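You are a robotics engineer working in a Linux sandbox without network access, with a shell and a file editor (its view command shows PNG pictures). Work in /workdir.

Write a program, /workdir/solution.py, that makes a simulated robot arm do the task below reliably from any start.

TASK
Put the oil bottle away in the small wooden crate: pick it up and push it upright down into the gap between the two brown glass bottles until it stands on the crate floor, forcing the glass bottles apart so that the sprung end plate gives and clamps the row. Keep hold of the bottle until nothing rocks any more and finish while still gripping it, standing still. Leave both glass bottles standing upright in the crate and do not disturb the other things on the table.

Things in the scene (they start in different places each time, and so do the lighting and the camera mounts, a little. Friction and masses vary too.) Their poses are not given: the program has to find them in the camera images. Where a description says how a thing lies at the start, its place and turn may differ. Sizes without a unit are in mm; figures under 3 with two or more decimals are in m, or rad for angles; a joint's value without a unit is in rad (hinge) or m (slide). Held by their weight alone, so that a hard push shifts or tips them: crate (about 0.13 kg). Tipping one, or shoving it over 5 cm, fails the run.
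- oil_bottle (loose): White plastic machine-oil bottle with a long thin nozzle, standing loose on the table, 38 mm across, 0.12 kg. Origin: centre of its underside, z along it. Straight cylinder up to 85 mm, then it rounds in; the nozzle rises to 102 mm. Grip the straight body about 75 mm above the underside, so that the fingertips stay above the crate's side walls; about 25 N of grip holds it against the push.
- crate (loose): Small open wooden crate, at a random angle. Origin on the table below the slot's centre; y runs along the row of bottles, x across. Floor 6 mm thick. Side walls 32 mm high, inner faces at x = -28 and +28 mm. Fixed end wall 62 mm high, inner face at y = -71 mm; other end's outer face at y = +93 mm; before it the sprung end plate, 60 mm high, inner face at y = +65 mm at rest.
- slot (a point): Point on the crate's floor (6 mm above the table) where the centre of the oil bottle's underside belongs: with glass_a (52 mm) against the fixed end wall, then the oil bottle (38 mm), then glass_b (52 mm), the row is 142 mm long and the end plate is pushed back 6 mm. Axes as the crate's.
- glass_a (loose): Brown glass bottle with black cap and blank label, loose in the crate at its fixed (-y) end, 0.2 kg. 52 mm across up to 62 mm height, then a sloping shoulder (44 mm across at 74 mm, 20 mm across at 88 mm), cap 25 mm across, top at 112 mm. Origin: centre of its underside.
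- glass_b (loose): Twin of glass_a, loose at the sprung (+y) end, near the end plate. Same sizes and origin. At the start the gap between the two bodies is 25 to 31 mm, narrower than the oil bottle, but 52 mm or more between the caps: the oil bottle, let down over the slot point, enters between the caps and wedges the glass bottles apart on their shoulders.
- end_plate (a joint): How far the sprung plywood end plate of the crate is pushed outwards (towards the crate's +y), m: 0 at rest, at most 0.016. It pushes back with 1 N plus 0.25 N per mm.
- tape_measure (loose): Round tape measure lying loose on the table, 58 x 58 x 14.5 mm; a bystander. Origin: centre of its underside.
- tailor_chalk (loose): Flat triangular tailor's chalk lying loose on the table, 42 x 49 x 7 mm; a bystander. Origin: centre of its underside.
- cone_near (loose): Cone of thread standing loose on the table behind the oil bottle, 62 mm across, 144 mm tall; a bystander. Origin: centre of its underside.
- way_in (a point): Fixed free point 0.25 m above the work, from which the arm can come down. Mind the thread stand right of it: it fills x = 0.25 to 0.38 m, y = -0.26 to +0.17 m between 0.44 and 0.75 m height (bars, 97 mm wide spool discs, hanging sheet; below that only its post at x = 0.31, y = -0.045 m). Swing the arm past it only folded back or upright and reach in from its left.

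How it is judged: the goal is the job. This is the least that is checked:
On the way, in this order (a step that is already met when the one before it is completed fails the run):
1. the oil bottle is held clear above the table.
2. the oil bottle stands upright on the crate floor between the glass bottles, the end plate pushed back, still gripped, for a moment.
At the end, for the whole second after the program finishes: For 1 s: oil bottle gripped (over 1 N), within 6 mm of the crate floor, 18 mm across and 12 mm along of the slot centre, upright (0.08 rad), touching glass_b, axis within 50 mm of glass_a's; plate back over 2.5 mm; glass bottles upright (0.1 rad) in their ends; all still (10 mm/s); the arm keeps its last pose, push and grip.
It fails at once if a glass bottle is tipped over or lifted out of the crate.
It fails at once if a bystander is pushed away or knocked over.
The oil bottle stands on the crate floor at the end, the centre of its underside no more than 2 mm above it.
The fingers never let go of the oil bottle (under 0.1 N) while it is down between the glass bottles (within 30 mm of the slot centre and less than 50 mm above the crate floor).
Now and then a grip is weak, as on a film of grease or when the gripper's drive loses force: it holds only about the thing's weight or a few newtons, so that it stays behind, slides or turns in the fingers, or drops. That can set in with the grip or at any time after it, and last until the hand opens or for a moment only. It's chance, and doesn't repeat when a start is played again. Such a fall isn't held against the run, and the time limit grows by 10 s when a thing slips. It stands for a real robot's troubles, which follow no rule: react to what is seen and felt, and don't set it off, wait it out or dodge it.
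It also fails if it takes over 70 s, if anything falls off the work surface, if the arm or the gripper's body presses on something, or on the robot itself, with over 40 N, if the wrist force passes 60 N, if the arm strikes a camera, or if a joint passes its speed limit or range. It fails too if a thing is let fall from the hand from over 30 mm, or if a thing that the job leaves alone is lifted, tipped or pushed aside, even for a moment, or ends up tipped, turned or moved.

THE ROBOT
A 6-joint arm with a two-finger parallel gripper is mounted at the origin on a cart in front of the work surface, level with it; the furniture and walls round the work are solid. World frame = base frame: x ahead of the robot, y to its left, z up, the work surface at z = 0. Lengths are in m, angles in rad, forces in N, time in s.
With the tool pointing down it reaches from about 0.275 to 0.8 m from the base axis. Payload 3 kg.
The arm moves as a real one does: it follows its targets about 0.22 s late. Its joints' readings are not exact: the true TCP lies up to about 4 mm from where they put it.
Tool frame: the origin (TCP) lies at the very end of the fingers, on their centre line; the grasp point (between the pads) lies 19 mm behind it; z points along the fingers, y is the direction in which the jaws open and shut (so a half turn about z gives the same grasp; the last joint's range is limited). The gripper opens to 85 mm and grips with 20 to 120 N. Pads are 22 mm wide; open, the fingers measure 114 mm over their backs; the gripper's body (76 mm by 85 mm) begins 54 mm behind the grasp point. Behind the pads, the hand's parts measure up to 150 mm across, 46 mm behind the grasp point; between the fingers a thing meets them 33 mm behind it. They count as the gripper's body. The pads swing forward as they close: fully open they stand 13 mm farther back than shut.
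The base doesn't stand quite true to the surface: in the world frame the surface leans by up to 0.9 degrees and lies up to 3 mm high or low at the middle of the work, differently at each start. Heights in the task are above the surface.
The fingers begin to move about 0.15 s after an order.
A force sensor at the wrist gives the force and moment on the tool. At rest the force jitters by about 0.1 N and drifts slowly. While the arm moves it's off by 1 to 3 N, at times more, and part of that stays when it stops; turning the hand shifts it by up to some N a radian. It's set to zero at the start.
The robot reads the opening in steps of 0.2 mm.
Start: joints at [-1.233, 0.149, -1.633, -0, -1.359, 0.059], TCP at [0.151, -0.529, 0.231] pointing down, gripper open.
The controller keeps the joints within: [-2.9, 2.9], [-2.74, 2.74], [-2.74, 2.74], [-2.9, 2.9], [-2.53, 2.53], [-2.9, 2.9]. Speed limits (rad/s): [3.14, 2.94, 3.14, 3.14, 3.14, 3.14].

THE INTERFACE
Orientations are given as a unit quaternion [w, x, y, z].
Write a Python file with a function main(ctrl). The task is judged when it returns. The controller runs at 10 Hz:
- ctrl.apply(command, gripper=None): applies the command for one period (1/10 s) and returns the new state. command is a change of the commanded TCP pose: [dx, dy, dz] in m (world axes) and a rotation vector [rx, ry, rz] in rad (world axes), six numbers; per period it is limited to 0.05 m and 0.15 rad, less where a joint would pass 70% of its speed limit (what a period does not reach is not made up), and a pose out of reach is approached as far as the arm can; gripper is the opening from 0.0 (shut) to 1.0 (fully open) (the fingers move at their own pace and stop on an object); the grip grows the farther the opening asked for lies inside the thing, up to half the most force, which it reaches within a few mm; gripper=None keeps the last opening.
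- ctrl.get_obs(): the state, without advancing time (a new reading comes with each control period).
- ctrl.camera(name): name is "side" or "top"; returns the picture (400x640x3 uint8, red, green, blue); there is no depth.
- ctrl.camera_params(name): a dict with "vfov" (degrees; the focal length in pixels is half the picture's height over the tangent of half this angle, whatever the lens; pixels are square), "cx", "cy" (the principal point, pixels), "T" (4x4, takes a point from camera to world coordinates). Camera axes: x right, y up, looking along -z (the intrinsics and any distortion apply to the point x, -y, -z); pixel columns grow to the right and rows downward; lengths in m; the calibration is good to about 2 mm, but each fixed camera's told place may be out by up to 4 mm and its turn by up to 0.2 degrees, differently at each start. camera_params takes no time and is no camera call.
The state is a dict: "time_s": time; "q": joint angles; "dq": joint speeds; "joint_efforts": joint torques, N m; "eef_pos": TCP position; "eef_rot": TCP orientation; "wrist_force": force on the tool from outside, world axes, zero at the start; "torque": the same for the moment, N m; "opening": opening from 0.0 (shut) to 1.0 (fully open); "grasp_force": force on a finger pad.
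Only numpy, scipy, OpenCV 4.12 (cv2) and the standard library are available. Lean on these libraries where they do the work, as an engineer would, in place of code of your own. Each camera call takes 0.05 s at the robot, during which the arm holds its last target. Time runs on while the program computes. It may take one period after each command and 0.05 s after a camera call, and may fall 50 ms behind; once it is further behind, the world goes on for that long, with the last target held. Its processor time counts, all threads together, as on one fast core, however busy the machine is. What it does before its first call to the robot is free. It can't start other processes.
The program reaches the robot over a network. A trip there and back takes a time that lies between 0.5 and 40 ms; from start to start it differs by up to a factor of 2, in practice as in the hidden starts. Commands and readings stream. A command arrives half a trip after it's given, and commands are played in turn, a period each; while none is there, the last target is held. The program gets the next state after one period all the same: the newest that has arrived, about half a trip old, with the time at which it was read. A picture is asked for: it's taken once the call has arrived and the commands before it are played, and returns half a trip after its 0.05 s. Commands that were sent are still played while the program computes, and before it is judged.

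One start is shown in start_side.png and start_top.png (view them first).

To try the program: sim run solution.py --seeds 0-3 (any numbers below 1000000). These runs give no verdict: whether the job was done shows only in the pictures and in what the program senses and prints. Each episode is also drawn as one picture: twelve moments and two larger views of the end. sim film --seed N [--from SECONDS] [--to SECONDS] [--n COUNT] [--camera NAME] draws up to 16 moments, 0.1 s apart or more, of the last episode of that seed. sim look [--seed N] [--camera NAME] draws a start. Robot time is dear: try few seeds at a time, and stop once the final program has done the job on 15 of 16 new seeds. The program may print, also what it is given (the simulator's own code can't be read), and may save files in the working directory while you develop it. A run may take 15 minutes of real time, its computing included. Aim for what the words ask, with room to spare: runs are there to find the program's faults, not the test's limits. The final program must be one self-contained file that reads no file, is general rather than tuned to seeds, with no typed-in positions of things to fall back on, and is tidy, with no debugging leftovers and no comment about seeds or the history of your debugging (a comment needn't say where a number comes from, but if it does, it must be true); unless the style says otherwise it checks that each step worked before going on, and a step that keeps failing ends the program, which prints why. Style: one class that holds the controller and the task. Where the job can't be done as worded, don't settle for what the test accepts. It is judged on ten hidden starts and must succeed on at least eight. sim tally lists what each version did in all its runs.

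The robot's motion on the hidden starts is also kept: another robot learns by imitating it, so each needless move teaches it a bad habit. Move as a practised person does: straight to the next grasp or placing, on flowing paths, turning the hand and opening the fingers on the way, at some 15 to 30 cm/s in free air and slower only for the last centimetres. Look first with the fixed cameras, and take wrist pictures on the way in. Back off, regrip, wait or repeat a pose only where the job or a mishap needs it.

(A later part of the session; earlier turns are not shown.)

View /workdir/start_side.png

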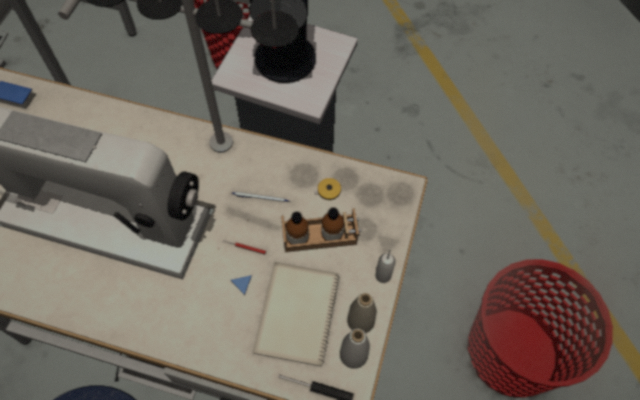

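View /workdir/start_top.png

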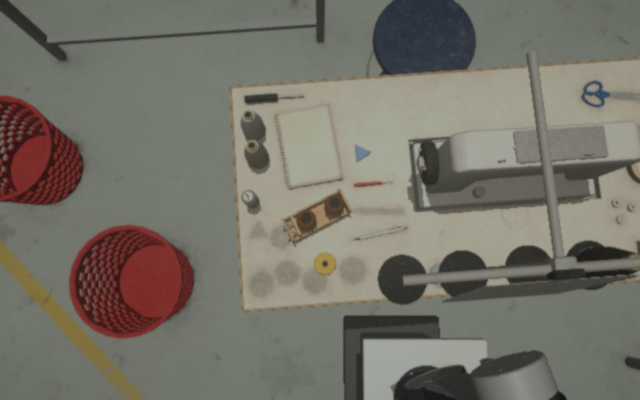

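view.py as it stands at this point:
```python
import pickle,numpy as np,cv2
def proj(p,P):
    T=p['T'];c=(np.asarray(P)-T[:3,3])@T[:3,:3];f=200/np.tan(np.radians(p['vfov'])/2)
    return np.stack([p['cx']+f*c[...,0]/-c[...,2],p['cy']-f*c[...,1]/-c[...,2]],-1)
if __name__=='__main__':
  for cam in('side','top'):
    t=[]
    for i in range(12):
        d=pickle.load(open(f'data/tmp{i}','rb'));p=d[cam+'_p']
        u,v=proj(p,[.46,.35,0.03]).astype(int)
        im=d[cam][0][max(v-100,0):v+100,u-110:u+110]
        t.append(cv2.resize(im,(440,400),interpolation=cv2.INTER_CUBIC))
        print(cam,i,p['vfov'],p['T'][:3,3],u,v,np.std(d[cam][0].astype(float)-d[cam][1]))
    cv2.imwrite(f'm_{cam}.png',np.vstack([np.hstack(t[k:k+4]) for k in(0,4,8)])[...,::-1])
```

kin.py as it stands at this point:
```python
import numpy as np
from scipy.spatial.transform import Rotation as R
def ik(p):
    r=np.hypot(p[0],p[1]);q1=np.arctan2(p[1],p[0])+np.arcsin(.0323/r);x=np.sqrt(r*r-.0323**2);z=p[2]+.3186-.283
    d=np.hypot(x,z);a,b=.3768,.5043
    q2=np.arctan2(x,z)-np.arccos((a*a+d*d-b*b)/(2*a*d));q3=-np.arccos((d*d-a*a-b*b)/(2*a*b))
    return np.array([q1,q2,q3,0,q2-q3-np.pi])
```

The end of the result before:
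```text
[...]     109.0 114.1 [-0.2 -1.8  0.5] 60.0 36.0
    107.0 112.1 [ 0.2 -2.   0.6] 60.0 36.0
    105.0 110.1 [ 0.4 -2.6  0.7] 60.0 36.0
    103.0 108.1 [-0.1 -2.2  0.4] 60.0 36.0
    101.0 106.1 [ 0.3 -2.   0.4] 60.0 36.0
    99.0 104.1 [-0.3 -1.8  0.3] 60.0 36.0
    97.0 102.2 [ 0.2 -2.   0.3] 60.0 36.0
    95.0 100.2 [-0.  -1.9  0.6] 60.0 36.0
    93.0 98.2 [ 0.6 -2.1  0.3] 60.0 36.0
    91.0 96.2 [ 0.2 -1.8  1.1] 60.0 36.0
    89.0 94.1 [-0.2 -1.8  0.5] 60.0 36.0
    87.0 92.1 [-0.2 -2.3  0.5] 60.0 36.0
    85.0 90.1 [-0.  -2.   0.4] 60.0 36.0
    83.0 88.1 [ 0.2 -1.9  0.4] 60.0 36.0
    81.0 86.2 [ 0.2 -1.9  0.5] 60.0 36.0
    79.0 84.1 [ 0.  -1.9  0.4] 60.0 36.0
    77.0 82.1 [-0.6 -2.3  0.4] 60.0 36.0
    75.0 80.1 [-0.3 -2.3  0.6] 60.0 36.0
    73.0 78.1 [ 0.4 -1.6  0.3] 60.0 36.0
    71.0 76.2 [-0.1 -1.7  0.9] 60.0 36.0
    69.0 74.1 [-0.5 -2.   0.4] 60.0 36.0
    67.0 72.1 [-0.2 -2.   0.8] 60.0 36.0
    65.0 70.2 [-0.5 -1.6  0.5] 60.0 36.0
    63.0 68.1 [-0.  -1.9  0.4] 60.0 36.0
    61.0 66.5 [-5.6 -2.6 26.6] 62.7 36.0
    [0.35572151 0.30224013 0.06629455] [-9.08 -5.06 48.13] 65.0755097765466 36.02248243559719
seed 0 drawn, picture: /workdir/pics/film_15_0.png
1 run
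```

```bash
cd /workdir; cat > clr.py <<'E'
import pickle,numpy as np
from view import proj
from kin import ik
from scipy.optimize import least_squares
d=pickle.load(open('data/tmp0','rb'))
r=least_squares(lambda P:np.r_[proj(d['side_p'],P)-[294,26],proj(d['top_p'],P)-[407,277]],[.3,.1,.45]);print(r.x,r.fun);D=r.x
a=np.linspace(0,6.28,60);disc=D+np.c_[.0485*np.cos(a),.0485*np.sin(a),0*a]
for p in([.452,.255],[.433,.283],[.348,.273],[.47,.22],[.44,.30],[.49,.315],[.4,.24]):
  for z in(.066,.2):
    q=ik([*p,z]);e=np.array([np.cos(q[0]),np.sin(q[0]),0]);n=np.array([-e[1],e[0],0]);Z=np.array([0,0,1])
    E=.0181*n+.283*Z+.3768*(np.sin(q[1])*e+np.cos(q[1])*Z);dr=np.sin(q[1]-q[2])*e+np.cos(q[1]-q[2])*Z
    F=E+np.linspace(0,.5043,50)[:,None]*dr
    dd=np.linalg.norm(F[:,None]-disc,axis=2);i=dd.min(1).argmin()
    pin=D+np.linspace(0,.15,10)[:,None]*Z
    print(p,z,dd.min().round(3),'at',i,F[i].round(2),np.linalg.norm(F[:,None]-pin,axis=2).min().round(3))
E
python3 clr.py
```

View /workdir/pics/film_15_0.png

```text
[0.3011144  0.12432428 0.45945038] [-1.59029567 -0.20917566 -1.46979386  0.49780595]
[0.452, 0.255] 0.066 0.045 at 31 [0.29 0.21 0.48] 0.078
[0.452, 0.255] 0.2 0.111 at 35 [0.31 0.22 0.56] 0.078
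[0.433, 0.283] 0.066 0.063 at 30 [0.27 0.22 0.49] 0.099
[0.433, 0.283] 0.2 0.12 at 34 [0.28 0.23 0.56] 0.099
[0.348, 0.273] 0.066 0.081 at 34 [0.22 0.22 0.47] 0.129
[0.348, 0.273] 0.2 0.122 at 39 [0.24 0.24 0.55] 0.129
[0.47, 0.22] 0.066 0.027 at 32 [0.32 0.19 0.48] 0.054
[0.47, 0.22] 0.2 0.103 at 36 [0.33 0.2  0.56] 0.054
[0.44, 0.3] 0.066 0.071 at 28 [0.26 0.23 0.5 ] 0.104
[0.44, 0.3] 0.2 0.126 at 32 [0.28 0.24 0.57] 0.104
[0.49, 0.315] 0.066 0.074 at 25 [0.29 0.23 0.51] 0.094
[0.49, 0.315] 0.2 0.13 at 28 [0.29 0.23 0.57] 0.094
[0.4, 0.24] 0.066 0.043 at 34 [0.26 0.21 0.47] 0.089
[0.4, 0.24] 0.2 0.102 at 39 [0.29 0.22 0.55] 0.089
```

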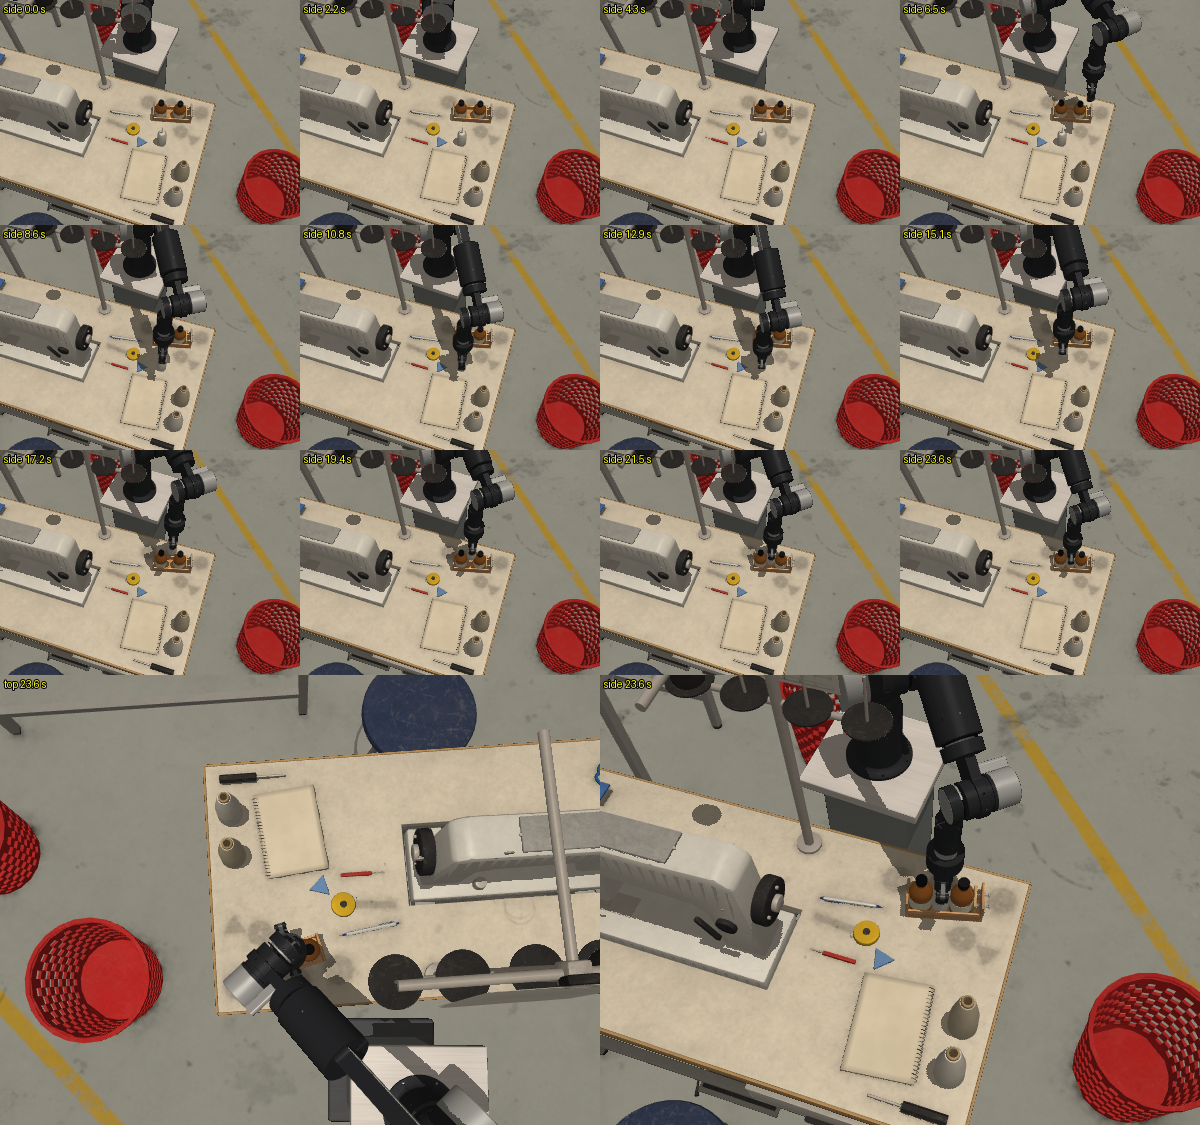

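```bash
cd /workdir; cat > arm.py <<'E'
import pickle,cv2,numpy as np
from view import proj
L,I=pickle.load(open('t1.pkl','rb'));T=[]
for o,c in I[3:5]:
    q=o['q'];e=np.array([np.cos(q[0]),np.sin(q[0]),0]);n=np.array([-e[1],e[0],0]);Z=np.array([0,0,1])
    E=.0181*n+.283*Z+.3768*(np.sin(q[1])*e+np.cos(q[1])*Z);dr=np.sin(q[1]-q[2])*e+np.cos(q[1]-q[2])*Z
    r=[]
    for cam,u0 in(('top',(200,160)),('side',(270,0))):
        im=cv2.convertScaleAbs(cv2.resize(c[cam][0][u0[1]:u0[1]+240,u0[0]:u0[0]+240],None,fx=4,fy=4,interpolation=cv2.INTER_CUBIC),alpha=1.7)
        for s in np.arange(0,.51,.05):
            for k in(-.05,0,.05):
                cv2.circle(im,tuple(((proj(c[cam][1],E+s*dr+k*n)-u0+.5)*4).astype(int)),3,(0,255,0) if k else (255,0,0),-1)
        r.append(im)
    T.append(np.hstack(r))
cv2.imwrite('a.png',np.vstack(T)[...,::-1])
E
python3 arm.py
```

View /workdir/a.png

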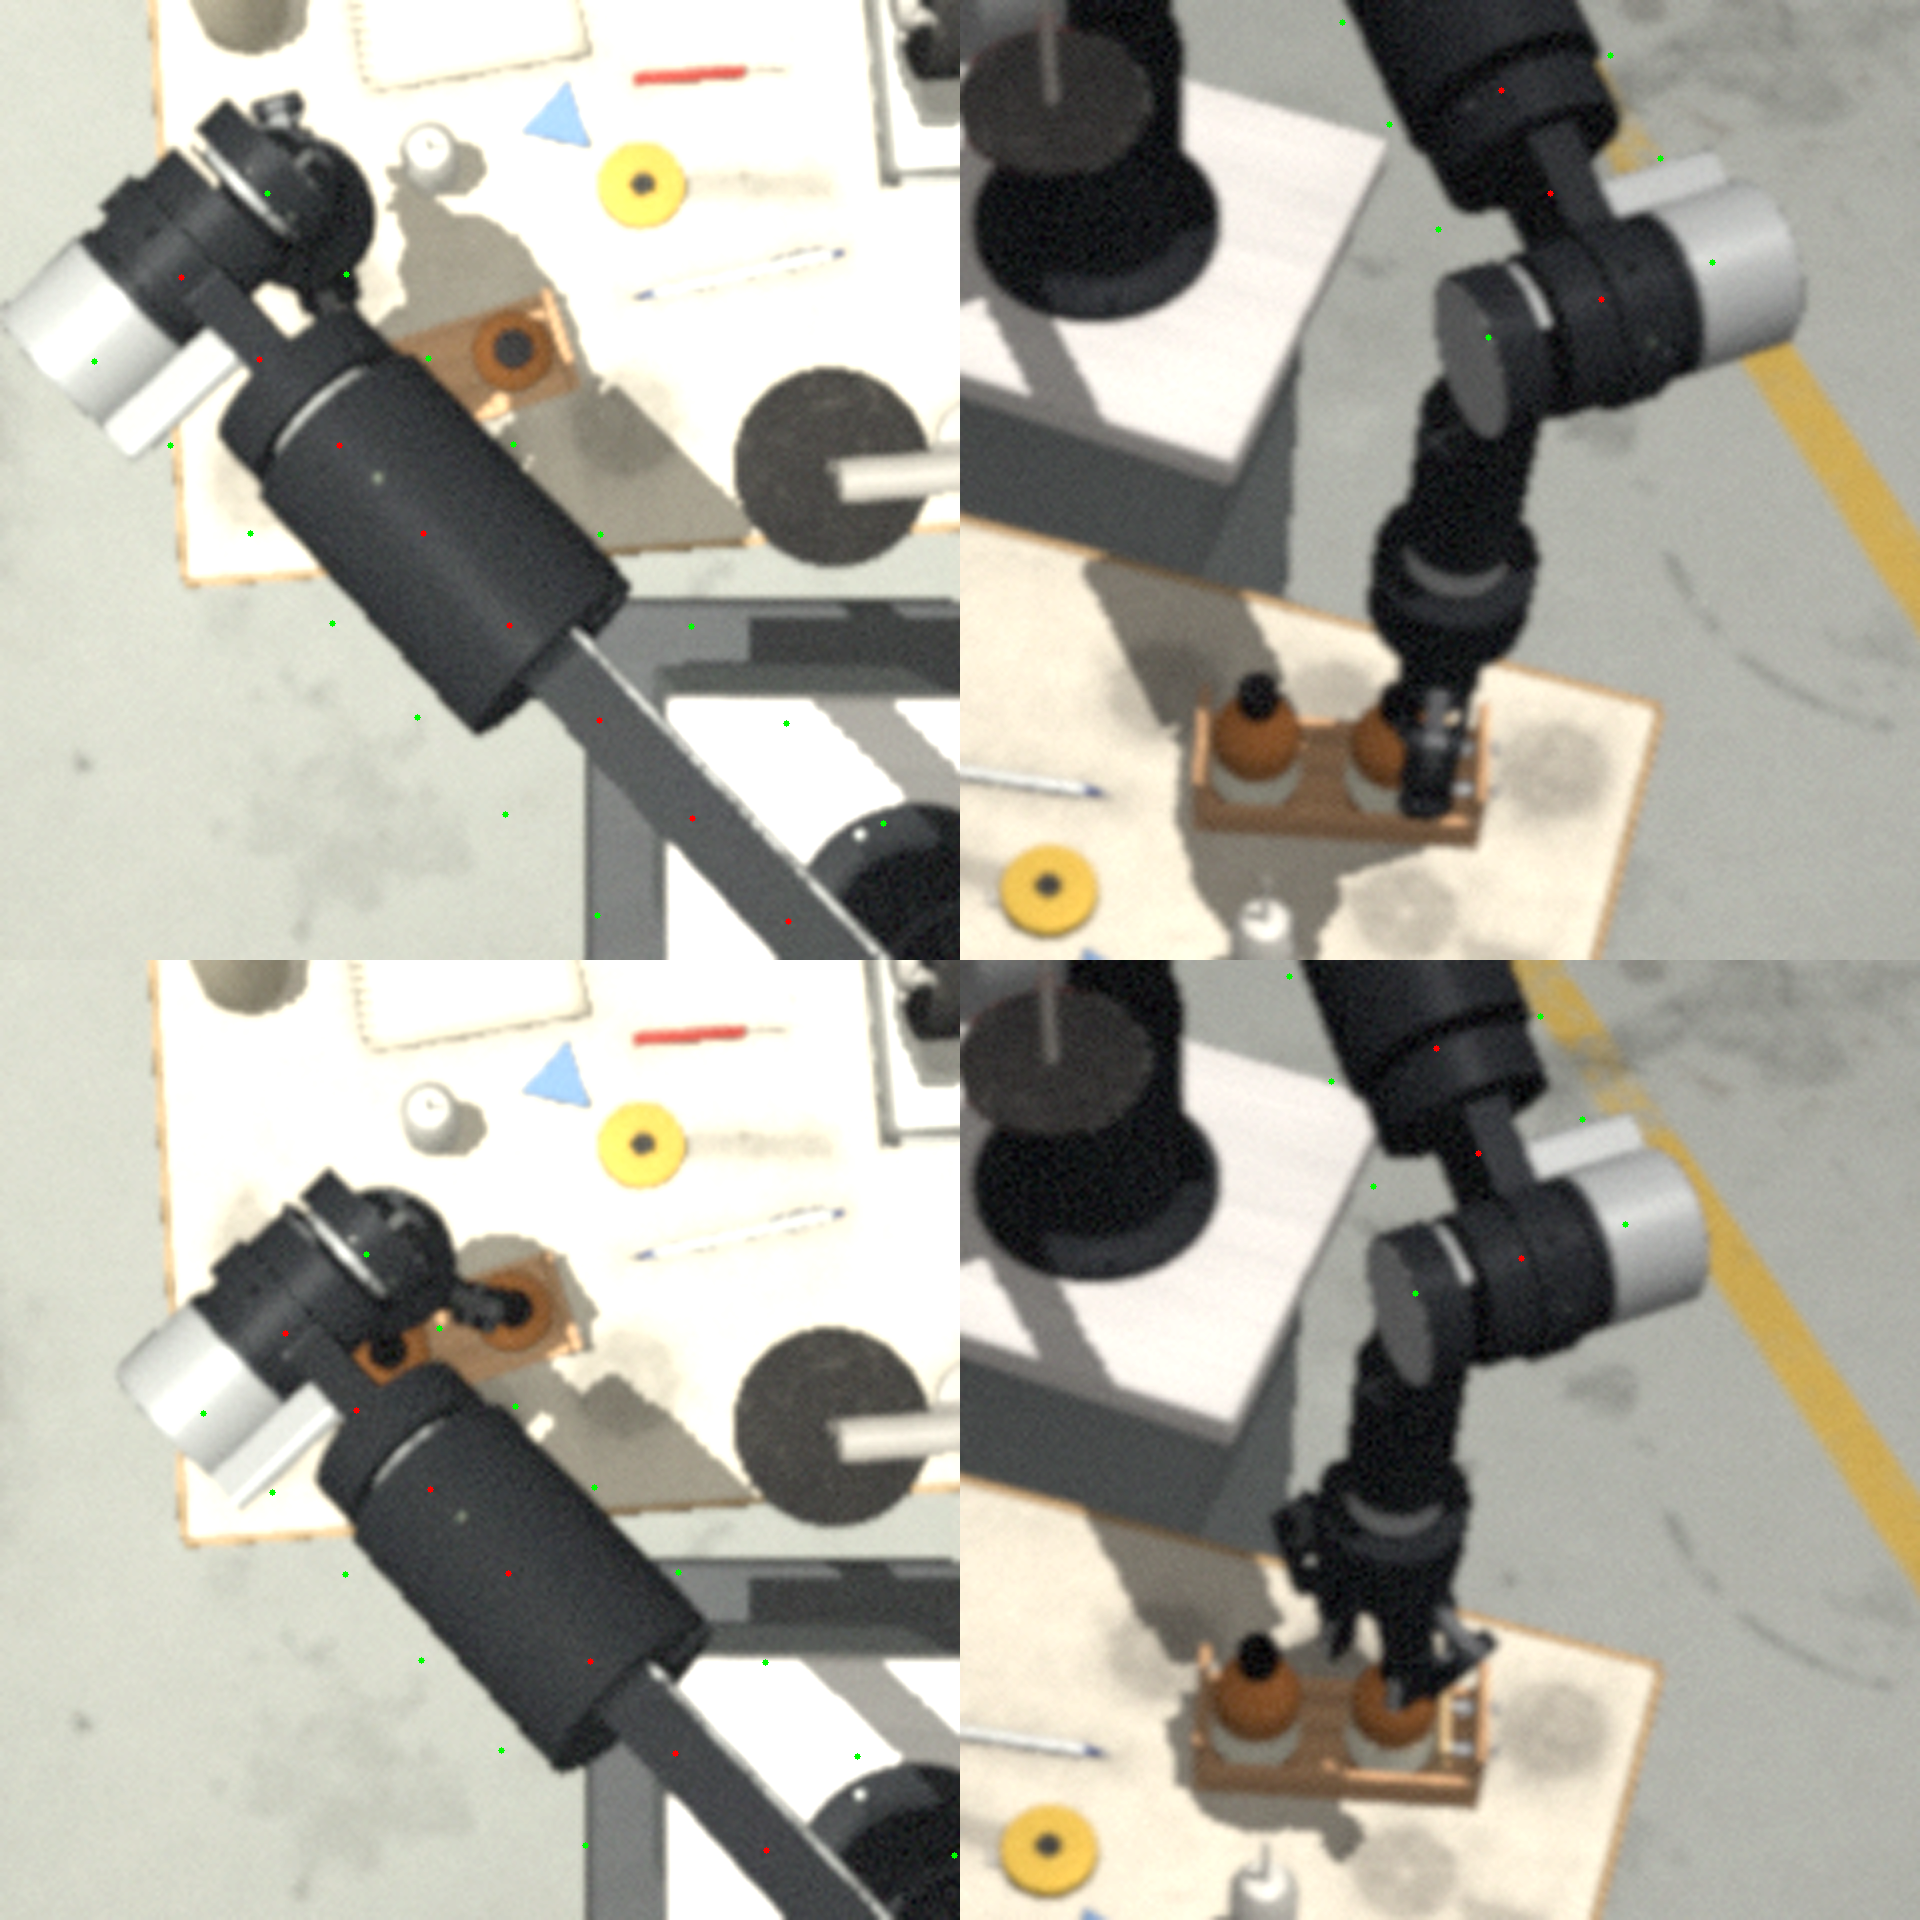

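```bash
cd /workdir; cat > head.py <<'E'
"""Stand the oil bottle in the crate, wedged between the two glass bottles."""
import cv2
import numpy as np
from scipy import ndimage
from scipy.interpolate import BSpline
from scipy.spatial.transform import Rotation

cv2.setNumThreads(1)

PERIOD = 0.1
UP = np.array([0.0, 0.0, 1.0])
STROKE = 0.085
PAD_DEPTH = 0.019
OIL_WIDTH = 0.038
FLOOR = 0.006
GRIP_HEIGHT = 0.077
OPEN, SHUT = 0.072 / STROKE, 0.0335 / STROKE
CELL = 0.003
SWING = [(0.14, -0.27, 0.41), (0.14, -0.08, 0.44), (0.14, 0.12, 0.44), (0.20, 0.34, 0.36)]
E
cat > vis.py <<'E'

def revolved(*profile):
    a = np.linspace(0, 2 * np.pi, 36, endpoint=False)
    return np.vstack([np.c_[r * np.cos(a), r * np.sin(a), np.full_like(a, z)] for r, z in profile])


def box(xs, ys, zs):
    return np.array([[x, y, z] for x in xs for y in ys for z in zs])


OIL = [revolved((0.019, 0.0), (0.019, 0.090), (0.012, 0.100))]
GLASS = [revolved((0.026, 0.059), (0.026, 0.068), (0.022, 0.080)), revolved((0.0125, 0.103), (0.0125, 0.118))]
CONE = [revolved((0.031, 0.008), (0.031, 0.02), (0.020, 0.125), (0.012, 0.144))]
CRATE=[box((-.034,.034),(-.077,.093),(0,.032)), box((-.034,.034),(-.077,-.071),(.032,.062)), box((-.034,.034),(.087,.093),(.032,.062)),box((-.027,.027),(.065,.070),(.05,.06))]


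def turned(points, yaw):
    return Rotation.from_euler("z", yaw).apply(points)


def ground_grid(centre, half, step=CELL):
    steps = np.arange(-round(half / step), round(half / step) + 1) * step
    return np.stack(np.meshgrid(centre[0] + steps, centre[1] + steps, [0.0], indexing="ij"), -1)[:, :, 0]


def ring_mean(image, inner, outer):
    n = int(outer / CELL) + 1
    r = np.hypot(*np.mgrid[-n:n + 1, -n:n + 1]) * CELL
    kernel = ((r >= inner) & (r <= outer)).astype(np.float32)
    return cv2.filter2D(image, -1, kernel / kernel.sum())


def peaks(points, scores, count, apart):
    found, scores = [], scores.copy()
    for _ in range(count):
        found.append(points[scores.argmax()])
        scores[np.linalg.norm(points - found[-1], axis=1) < apart] = -np.inf
    return found


class View:
    """One picture with its calibration."""

    def __init__(self, image, params, shift=0.0):
        self.T = np.asarray(params["T"])
        self.shift = np.zeros(3) + shift
        self.focal = image.shape[0] / 2 / np.tan(np.radians(params["vfov"]) / 2)
        self.centre = np.array([params["cx"], params["cy"]])
        self.log = np.log(cv2.GaussianBlur(image.astype(np.float32), (0, 0), 0.6) + 12)
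        gx, gy = (cv2.Sobel(self.log, cv2.CV_32F, dx, 1 - dx, scale=0.125) for dx in (1, 0))
        mean = np.full((1, 3), 1 / 3, np.float32)
        self.tensor = np.dstack([cv2.transform(g, mean) for g in (gx * gx, gx * gy, gy * gy)])

    def project(self, points):
        c = (points + self.shift - self.T[:3, 3]) @ self.T[:3, :3]
        return self.centre + self.focal * c[..., :2] * [1, -1] / -c[..., 2:]

    @staticmethod
    def sample(image, pixels):
        return cv2.remap(image, pixels.astype(np.float32), None, cv2.INTER_LINEAR, borderMode=cv2.BORDER_REPLICATE)

    def colours(self, points):
        return self.sample(self.log, self.project(points))

    def outline(self, points, count=40):
        hull = cv2.convexHull(self.project(points).astype(np.float32))[:, 0].astype(float)
        hull = np.vstack([hull, hull[:1]])
        s = np.r_[0, np.cumsum(np.linalg.norm(np.diff(hull, axis=0), axis=1))]
        t = np.linspace(0, s[-1], count, endpoint=False)
        pixels = np.c_[np.interp(t, s, hull[:, 0]), np.interp(t, s, hull[:, 1])]
        tangent = np.roll(pixels, -1, 0) - np.roll(pixels, 1, 0)
        normals = tangent[:, ::-1] * [1, -1]
        return pixels, normals / np.linalg.norm(normals, axis=1, keepdims=True)

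    def match(self, parts, places):
        origin, total = places.mean(0), 0
        for part in parts:
            pixels, normals = self.outline(part + origin)
            middle = part.mean(0)
            moved = self.project(middle + places) - self.project(middle + origin)
            xx, xy, yy = cv2.split(self.sample(self.tensor, pixels.astype(np.float32) + moved[:, None].astype(np.float32)))
            nx, ny = normals.T.astype(np.float32)
            across = np.sqrt(np.abs(xx * (nx * nx) + xy * (2 * nx * ny) + yy * (ny * ny)))
            along = np.sqrt(np.abs(xx + yy - across * across))
            total = total + ((across - along) / (across + along + 0.04)).mean(1)
        return total / len(parts)


def fit(views, parts, place, reach):
    for half in (reach, 0.002):
        places = ground_grid(place, half, half / 7).reshape(-1, 3)
        scores = np.mean([view.match(parts, places) for view in views], 0)
        place = places[scores.argmax()]
    return place, scores.max()


def search(views, parts, centre, half, count):
    tiles = [ground_grid(c, 0.039).reshape(-1, 3) for c in ground_grid(centre, half, 0.081).reshape(-1, 3)]
    scores = np.concatenate([sum(view.match(parts, tile) for view in views) for tile in tiles])
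    return [fit(views, parts, p, 0.005) for p in peaks(np.vstack(tiles), scores, count, 0.03)]


def find_glass(views):
    grid = ground_grid((0.45, 0.3), 0.35)
    score = 1
    for view in views:
        body, cap = view.colours(grid + [0, 0, 0.078]), view.colours(grid + [0, 0, 0.115])
        brown = ring_mean(body[..., 0] - body[..., 2], 0.014, 0.023) - ring_mean(cap[..., 0] - cap[..., 2], 0, 0.010)
        dark = np.median(body[..., 1]) - ring_mean(body[..., 1], 0, 0.023)
        score = score * ndimage.gaussian_filter(np.clip(brown, 0, None) * np.clip(dark, 0, None), 1.5)
    return peaks(grid.reshape(-1, 3), score.ravel(), 2, 0.05)

E
cat > task.py <<'E'

def hand_rotation(yaw, lean):
    return Rotation.from_euler("ZX", [yaw, lean]) * Rotation.from_matrix([[0, -1, 0], [-1, 0, 0], [0, 0, -1]])

class Task:
    def __init__(self, ctrl):
        self.ctrl = ctrl
        self.obs = ctrl.get_obs()
        self.pos = np.array(self.obs["eef_pos"])
        self.rot = Rotation.from_quat(self.obs["eef_rot"], scalar_first=True)

    def step(self, pos=None, rot=None, gripper=None):
        pos, rot = self.pos if pos is None else pos, self.rot if rot is None else rot
        self.obs = self.ctrl.apply(np.r_[pos - self.pos, (rot * self.rot.inv()).as_rotvec()], gripper)
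        self.pos, self.rot = pos, rot

    def glide(self, corners, rot, turn=(0,1), speed=0.28, end_speed=0.0, gripper=None):
        corners = np.array([self.pos, *corners])
        knots = np.r_[0, 0, np.linspace(0, 1, len(corners) - 1), 1, 1]
        path = BSpline(knots, corners, 2)(np.linspace(0, 1, 300))
        ds = np.linalg.norm(np.diff(path, axis=0), axis=1)
        s = np.r_[0, np.cumsum(ds)]
        v = np.minimum(speed, np.sqrt(np.minimum(2 * 0.6 * s, end_speed ** 2 + 2 * 0.25 * (s[-1] - s))))
        t = np.r_[0, np.cumsum(2 * ds / (v[1:] + v[:-1]))]
        start, change = self.rot, (rot * self.rot.inv()).as_rotvec()
        for now in np.linspace(0, t[-1], int(np.ceil(t[-1] / PERIOD)) + 1)[1:]:
            u = np.interp(now / t[-1], turn, (0, 1))
            self.step(np.array([np.interp(now, t, axis) for axis in path.T]), Rotation.from_rotvec(change * u * u * (3 - 2 * u)) * start, gripper)

    def look(self,n):
        return View(self.ctrl.camera(n), self.ctrl.camera_params(n))

    def run(self):
        V=[self.look(n) for n in ("side","top")]
        G=find_glass(V);gf=np.array([[fit([v],GLASS,g,.012)[0] for g in G] for v in V]);mid=gf.mean((0,1))
        for v,g in zip(V,gf):v.shift=g.mean(0)-mid
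        g=gf.mean(0);oil=max(search(V,OIL,mid,.25,4),key=lambda a:a[1])[0]
        cones=[p for p,s in search(V,CONE,oil,.16,3) if s>.42]
        u=g[1]-g[0];u*=np.sign(u[1])/np.linalg.norm(u);yaw=np.arctan2(u[1],u[0])-np.pi/2
        slot=mid+.002*u
        lean=-np.clip(max((.61-np.arctan2(p[1],p[0]))*np.linalg.norm(p)/.3 for p in(slot,oil)),0,.2)
        pts=box(np.linspace(-.034,.034,5),np.linspace(-.077,.093,12),[0]);pts=turned(pts,yaw)+slot
        def gap(y):
            f=oil+turned(np.c_[np.linspace(-.055,.055,9),np.zeros((9,2))],y)
            return min([np.linalg.norm(f[:,None]-pts,axis=2).min()-.015]+[np.linalg.norm(f-c,axis=1).min()-.045 for c in cones])
        py=max(yaw+np.linspace(-1.5,1.5,31),key=lambda y:min(gap(y),.02)-.005*abs(y-yaw))
        print('shift',V[0].shift*1e3,'oil',oil,'slot',slot,'yaw',yaw,py,gap(py),'lean',lean)
        rot=hand_rotation(py,lean);grasp=oil+GRIP_HEIGHT*UP+rot.apply([0,0,PAD_DEPTH])
        self.glide(SWING+[grasp+.17*UP,grasp+.08*UP,grasp],rot,(0,.8),gripper=OPEN)
        self.step()
        for k in range(7):self.step(gripper=SHUT)
        print('grip',self.obs['grasp_force'],self.obs['opening']*85,self.obs['wrist_force'])
        self.look('side');self.look('top')
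        rot=hand_rotation(yaw,lean);seat=slot+GRIP_HEIGHT*UP+rot.apply([0,0,PAD_DEPTH])
        self.glide([grasp+.06*UP,grasp+.155*UP,seat+.155*UP,seat+.125*UP],rot,(.3,.9))
        for k in range(3):self.step()
        self.look('side')
        seat=seat+FLOOR*UP
        base=self.obs['wrist_force'].copy()
        while True:
            h=self.pos[2]-seat[2];f=self.obs['wrist_force']-base
            if f[2]>(4 if h<.03 else 15) or h<-.012 or self.obs['opening']*85<30:break
            v=np.interp(h,[.003,.006,.022,.035,.085,.1],[.0035,.01,.01,.03,.03,.06])
            fy=f@u;vy=np.clip(.002*(fy-np.clip(fy,-.6,.6)),-.004,.004) if h<.085 else 0
            self.step(self.pos+(vy*u-v*UP)*PERIOD)
        print('stop',h,f,(self.pos-seat)@u)
        p=self.pos.copy();p[2]=self.obs['eef_pos'][2]-.0001;self.step(p)
        for k in range(10):self.step()
        print('end',self.obs['eef_pos']-seat,self.obs['wrist_force']-base,self.obs['grasp_force'])
        self.look('side')

def main(ctrl):
    Task(ctrl).run()
E
cat > wrap.py <<'E'

_main=main
def main(ctrl):
    import pickle
    np.set_printoptions(precision=4,suppress=True,linewidth=200)
    key='%06d'%(ctrl.camera_params('side')['T'][0,3]*1e9%1e6);print('key',key)
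    fh=open('/workdir/logs/%s.pkl'%key,'wb',buffering=0)
    class W:
        def get_obs(s):return ctrl.get_obs()
        def camera_params(s,n):return ctrl.camera_params(n)
        def camera(s,n):
            im=ctrl.camera(n);pickle.dump(('im',n,im,ctrl.camera_params(n),ctrl.get_obs()),fh);return im
        def apply(s,c,gripper=None):
            o=ctrl.apply(c,gripper);pickle.dump(('st',np.array(c),gripper,o),fh);return o
    _main(W())
E
cat > lg.py <<'E'
import pickle,numpy as np,glob
def load(k):
    f=open(k if '/' in k else f'logs/{k}.pkl','rb');S=[];I=[]
    while True:
        try:r=pickle.load(f)
        except Exception:break
        (S if r[0]=='st' else I).append(r[1:])
    return S,I
if __name__=='__main__':
    import sys
    S,I=load(sys.argv[1]);a,b=map(float,sys.argv[2:4]);np.set_printoptions(precision=1,suppress=True,floatmode='fixed')
    for c,g,o in S:
        if a<=o['time_s']<=b:print('%.2f'%o['time_s'],c[:3]*1e3,o['eef_pos']*1e3,o['wrist_force'],o['torque']*100,'%.1f %.1f'%(o['grasp_force'],o['opening']*85),g and round(g*85,1))
E
mkdir -p logs; cat head.py vis.py task.py wrap.py > dev.py; sim run dev.py --seeds 0-5
```

```text
seed 0: ran (17.83 s, 0.17 s of it while the program computed)
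  peaks (forces smoothed over 0.04 s; joint_speed as a share of its limit): {'wrist_N': 15.45, 'joint_speed': 0.64}
  printed:
    key 209182
    shift [-2.5     1.6429  0.    ] oil [0.4919 0.3158 0.    ] slot [0.3553 0.3024 0.    ] yaw 0.3318853425228796 0.3318853425228796 0.029575746814571043 lean -0.07660885636412182
    grip 59.32742431294173 36.25339578454332 [-2.8777  0.2774 13.1988]
    stop -0.0005681981598332497 [-1.9259  1.1668 11.0126] -0.0008046429343838071
    end [ 0.0008 -0.0021  0.0009] [-2.8216  1.0973 16.0913] 61.695193768828176
seed 1: ran (17.47 s, 0.19 s of it while the program computed)
  peaks (forces smoothed over 0.04 s; joint_speed as a share of its limit): {'wrist_N': 16.09, 'joint_speed': 0.65}
  printed:
    key 973155
    shift [ 2.0714 -2.5     0.    ] oil [0.4967 0.4479 0.    ] slot [0.4343 0.2821 0.    ] yaw 1.0455883200292186 1.0455883200292186 0.041076243402350776 lean -0.058602354968923964
    grip 37.29904302628711 36.48430913348946 [0.3338 0.0973 0.1563]
    stop 0.0015318018401667688 [ 0.6566 -1.5352  4.4967] 0.00034265452981853644
    end [-0.0003  0.0001  0.0028] [-0.2992 -0.8348  4.6582] 29.439653330482543
seed 2: ran (18.47 s, 0.18 s of it while the program computed)
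  peaks (forces smoothed over 0.04 s; joint_speed as a share of its limit): {'wrist_N': 14.94, 'joint_speed': 0.61}
  printed:
    key 395142
    shift [2.7857 1.7857 0.    ] oil [0.5392 0.4172 0.    ] slot [0.3678 0.3265 0.    ] yaw 0.38217917581970573 1.082179175819706 0.02299075887152327 lean -0.0
    grip 60.97188809188083 36.02248243559719 [-1.267  -0.1    14.0291]
    stop -0.001618198159833259 [-3.411   0.0947 11.3597] 0.0004655244837449018
    end [ 0.0004 -0.0016 -0.0004] [-3.8641 -0.2604 15.7606] 61.56461501726881
seed 3: ran (18.75 s, 0.19 s of it while the program computed)
  peaks (forces smoothed over 0.04 s; joint_speed as a share of its limit): {'wrist_N': 13.02, 'joint_speed': 0.61}
  printed:
    key 679333
    shift [2.5    2.2857 0.    ] oil [0.4699 0.4358 0.    ] slot [0.3399 0.2982 0.    ] yaw 0.7496078264892221 0.7496078264892221 0.07292907976011234 lean -0.0
    grip 59.672011281363666 36.02248243559719 [-1.1135  0.0093 13.0224]
    stop -0.0030181981598332713 [-0.3104 -0.7056  7.5021] -0.0009938576628192467
    end [ 0.0008 -0.0011 -0.0015] [-0.8314 -0.7926 11.6911] 61.26104115508497
seed 4: ran (17.62 s, 0.17 s of it while the program computed)
  peaks (forces smoothed over 0.04 s; joint_speed as a share of its limit): {'wrist_N': 13.14, 'joint_speed': 0.61}
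  printed:
    key 292220
    shift [ 2.  -1.5  0. ] oil [0.5386 0.4364 0.    ] slot [0.3996 0.3037 0.    ] yaw 0.35299038782691095 1.0529903878269111 0.02404977291379133 lean -0.0
    grip 59.87972704984713 36.25339578454332 [ 0.0508  0.8912 10.7969]
    stop 0.0011818018401667657 [-1.3094  1.1468  9.6415] 0.004593730603539274
    end [-0.0014  0.0032  0.0025] [ 0.4012 -0.6605  0.9332] 10.899507914436981
seed 5: ran (18.05 s, 0.17 s of it while the program computed)
  peaks (forces smoothed over 0.04 s; joint_speed as a share of its limit): {'wrist_N': 14.86, 'joint_speed': 0.61}
  printed:
    key 815946
    shift [ 1.     -0.0714  0.    ] oil [0.4833 0.3816 0.    ] slot [0.3383 0.306  0.    ] yaw 0.5386241700630503 0.5386241700630503 0.0291546465264918 lean -0.0
    grip 60.84197564749047 36.02248243559719 [-1.6166  0.2797 14.7936]
    stop -0.001268198159833256 [-2.4272  1.1975  8.3876] 0.0029113755500294034
    end [-0.0001  0.0004  0.0001] [-2.6157  1.2123 12.4571] 61.494498738320544
seed 0 drawn, picture: /workdir/pics/film_21_0.png
seed 1 drawn, picture: /workdir/pics/film_21_1.png
seed 2 drawn, picture: /workdir/pics/film_21_2.png
seed 3 drawn, picture: /workdir/pics/film_21_3.png
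seed 4 drawn, picture: /workdir/pics/film_21_4.png
seed 5 drawn, picture: /workdir/pics/film_21_5.png
6 run
```

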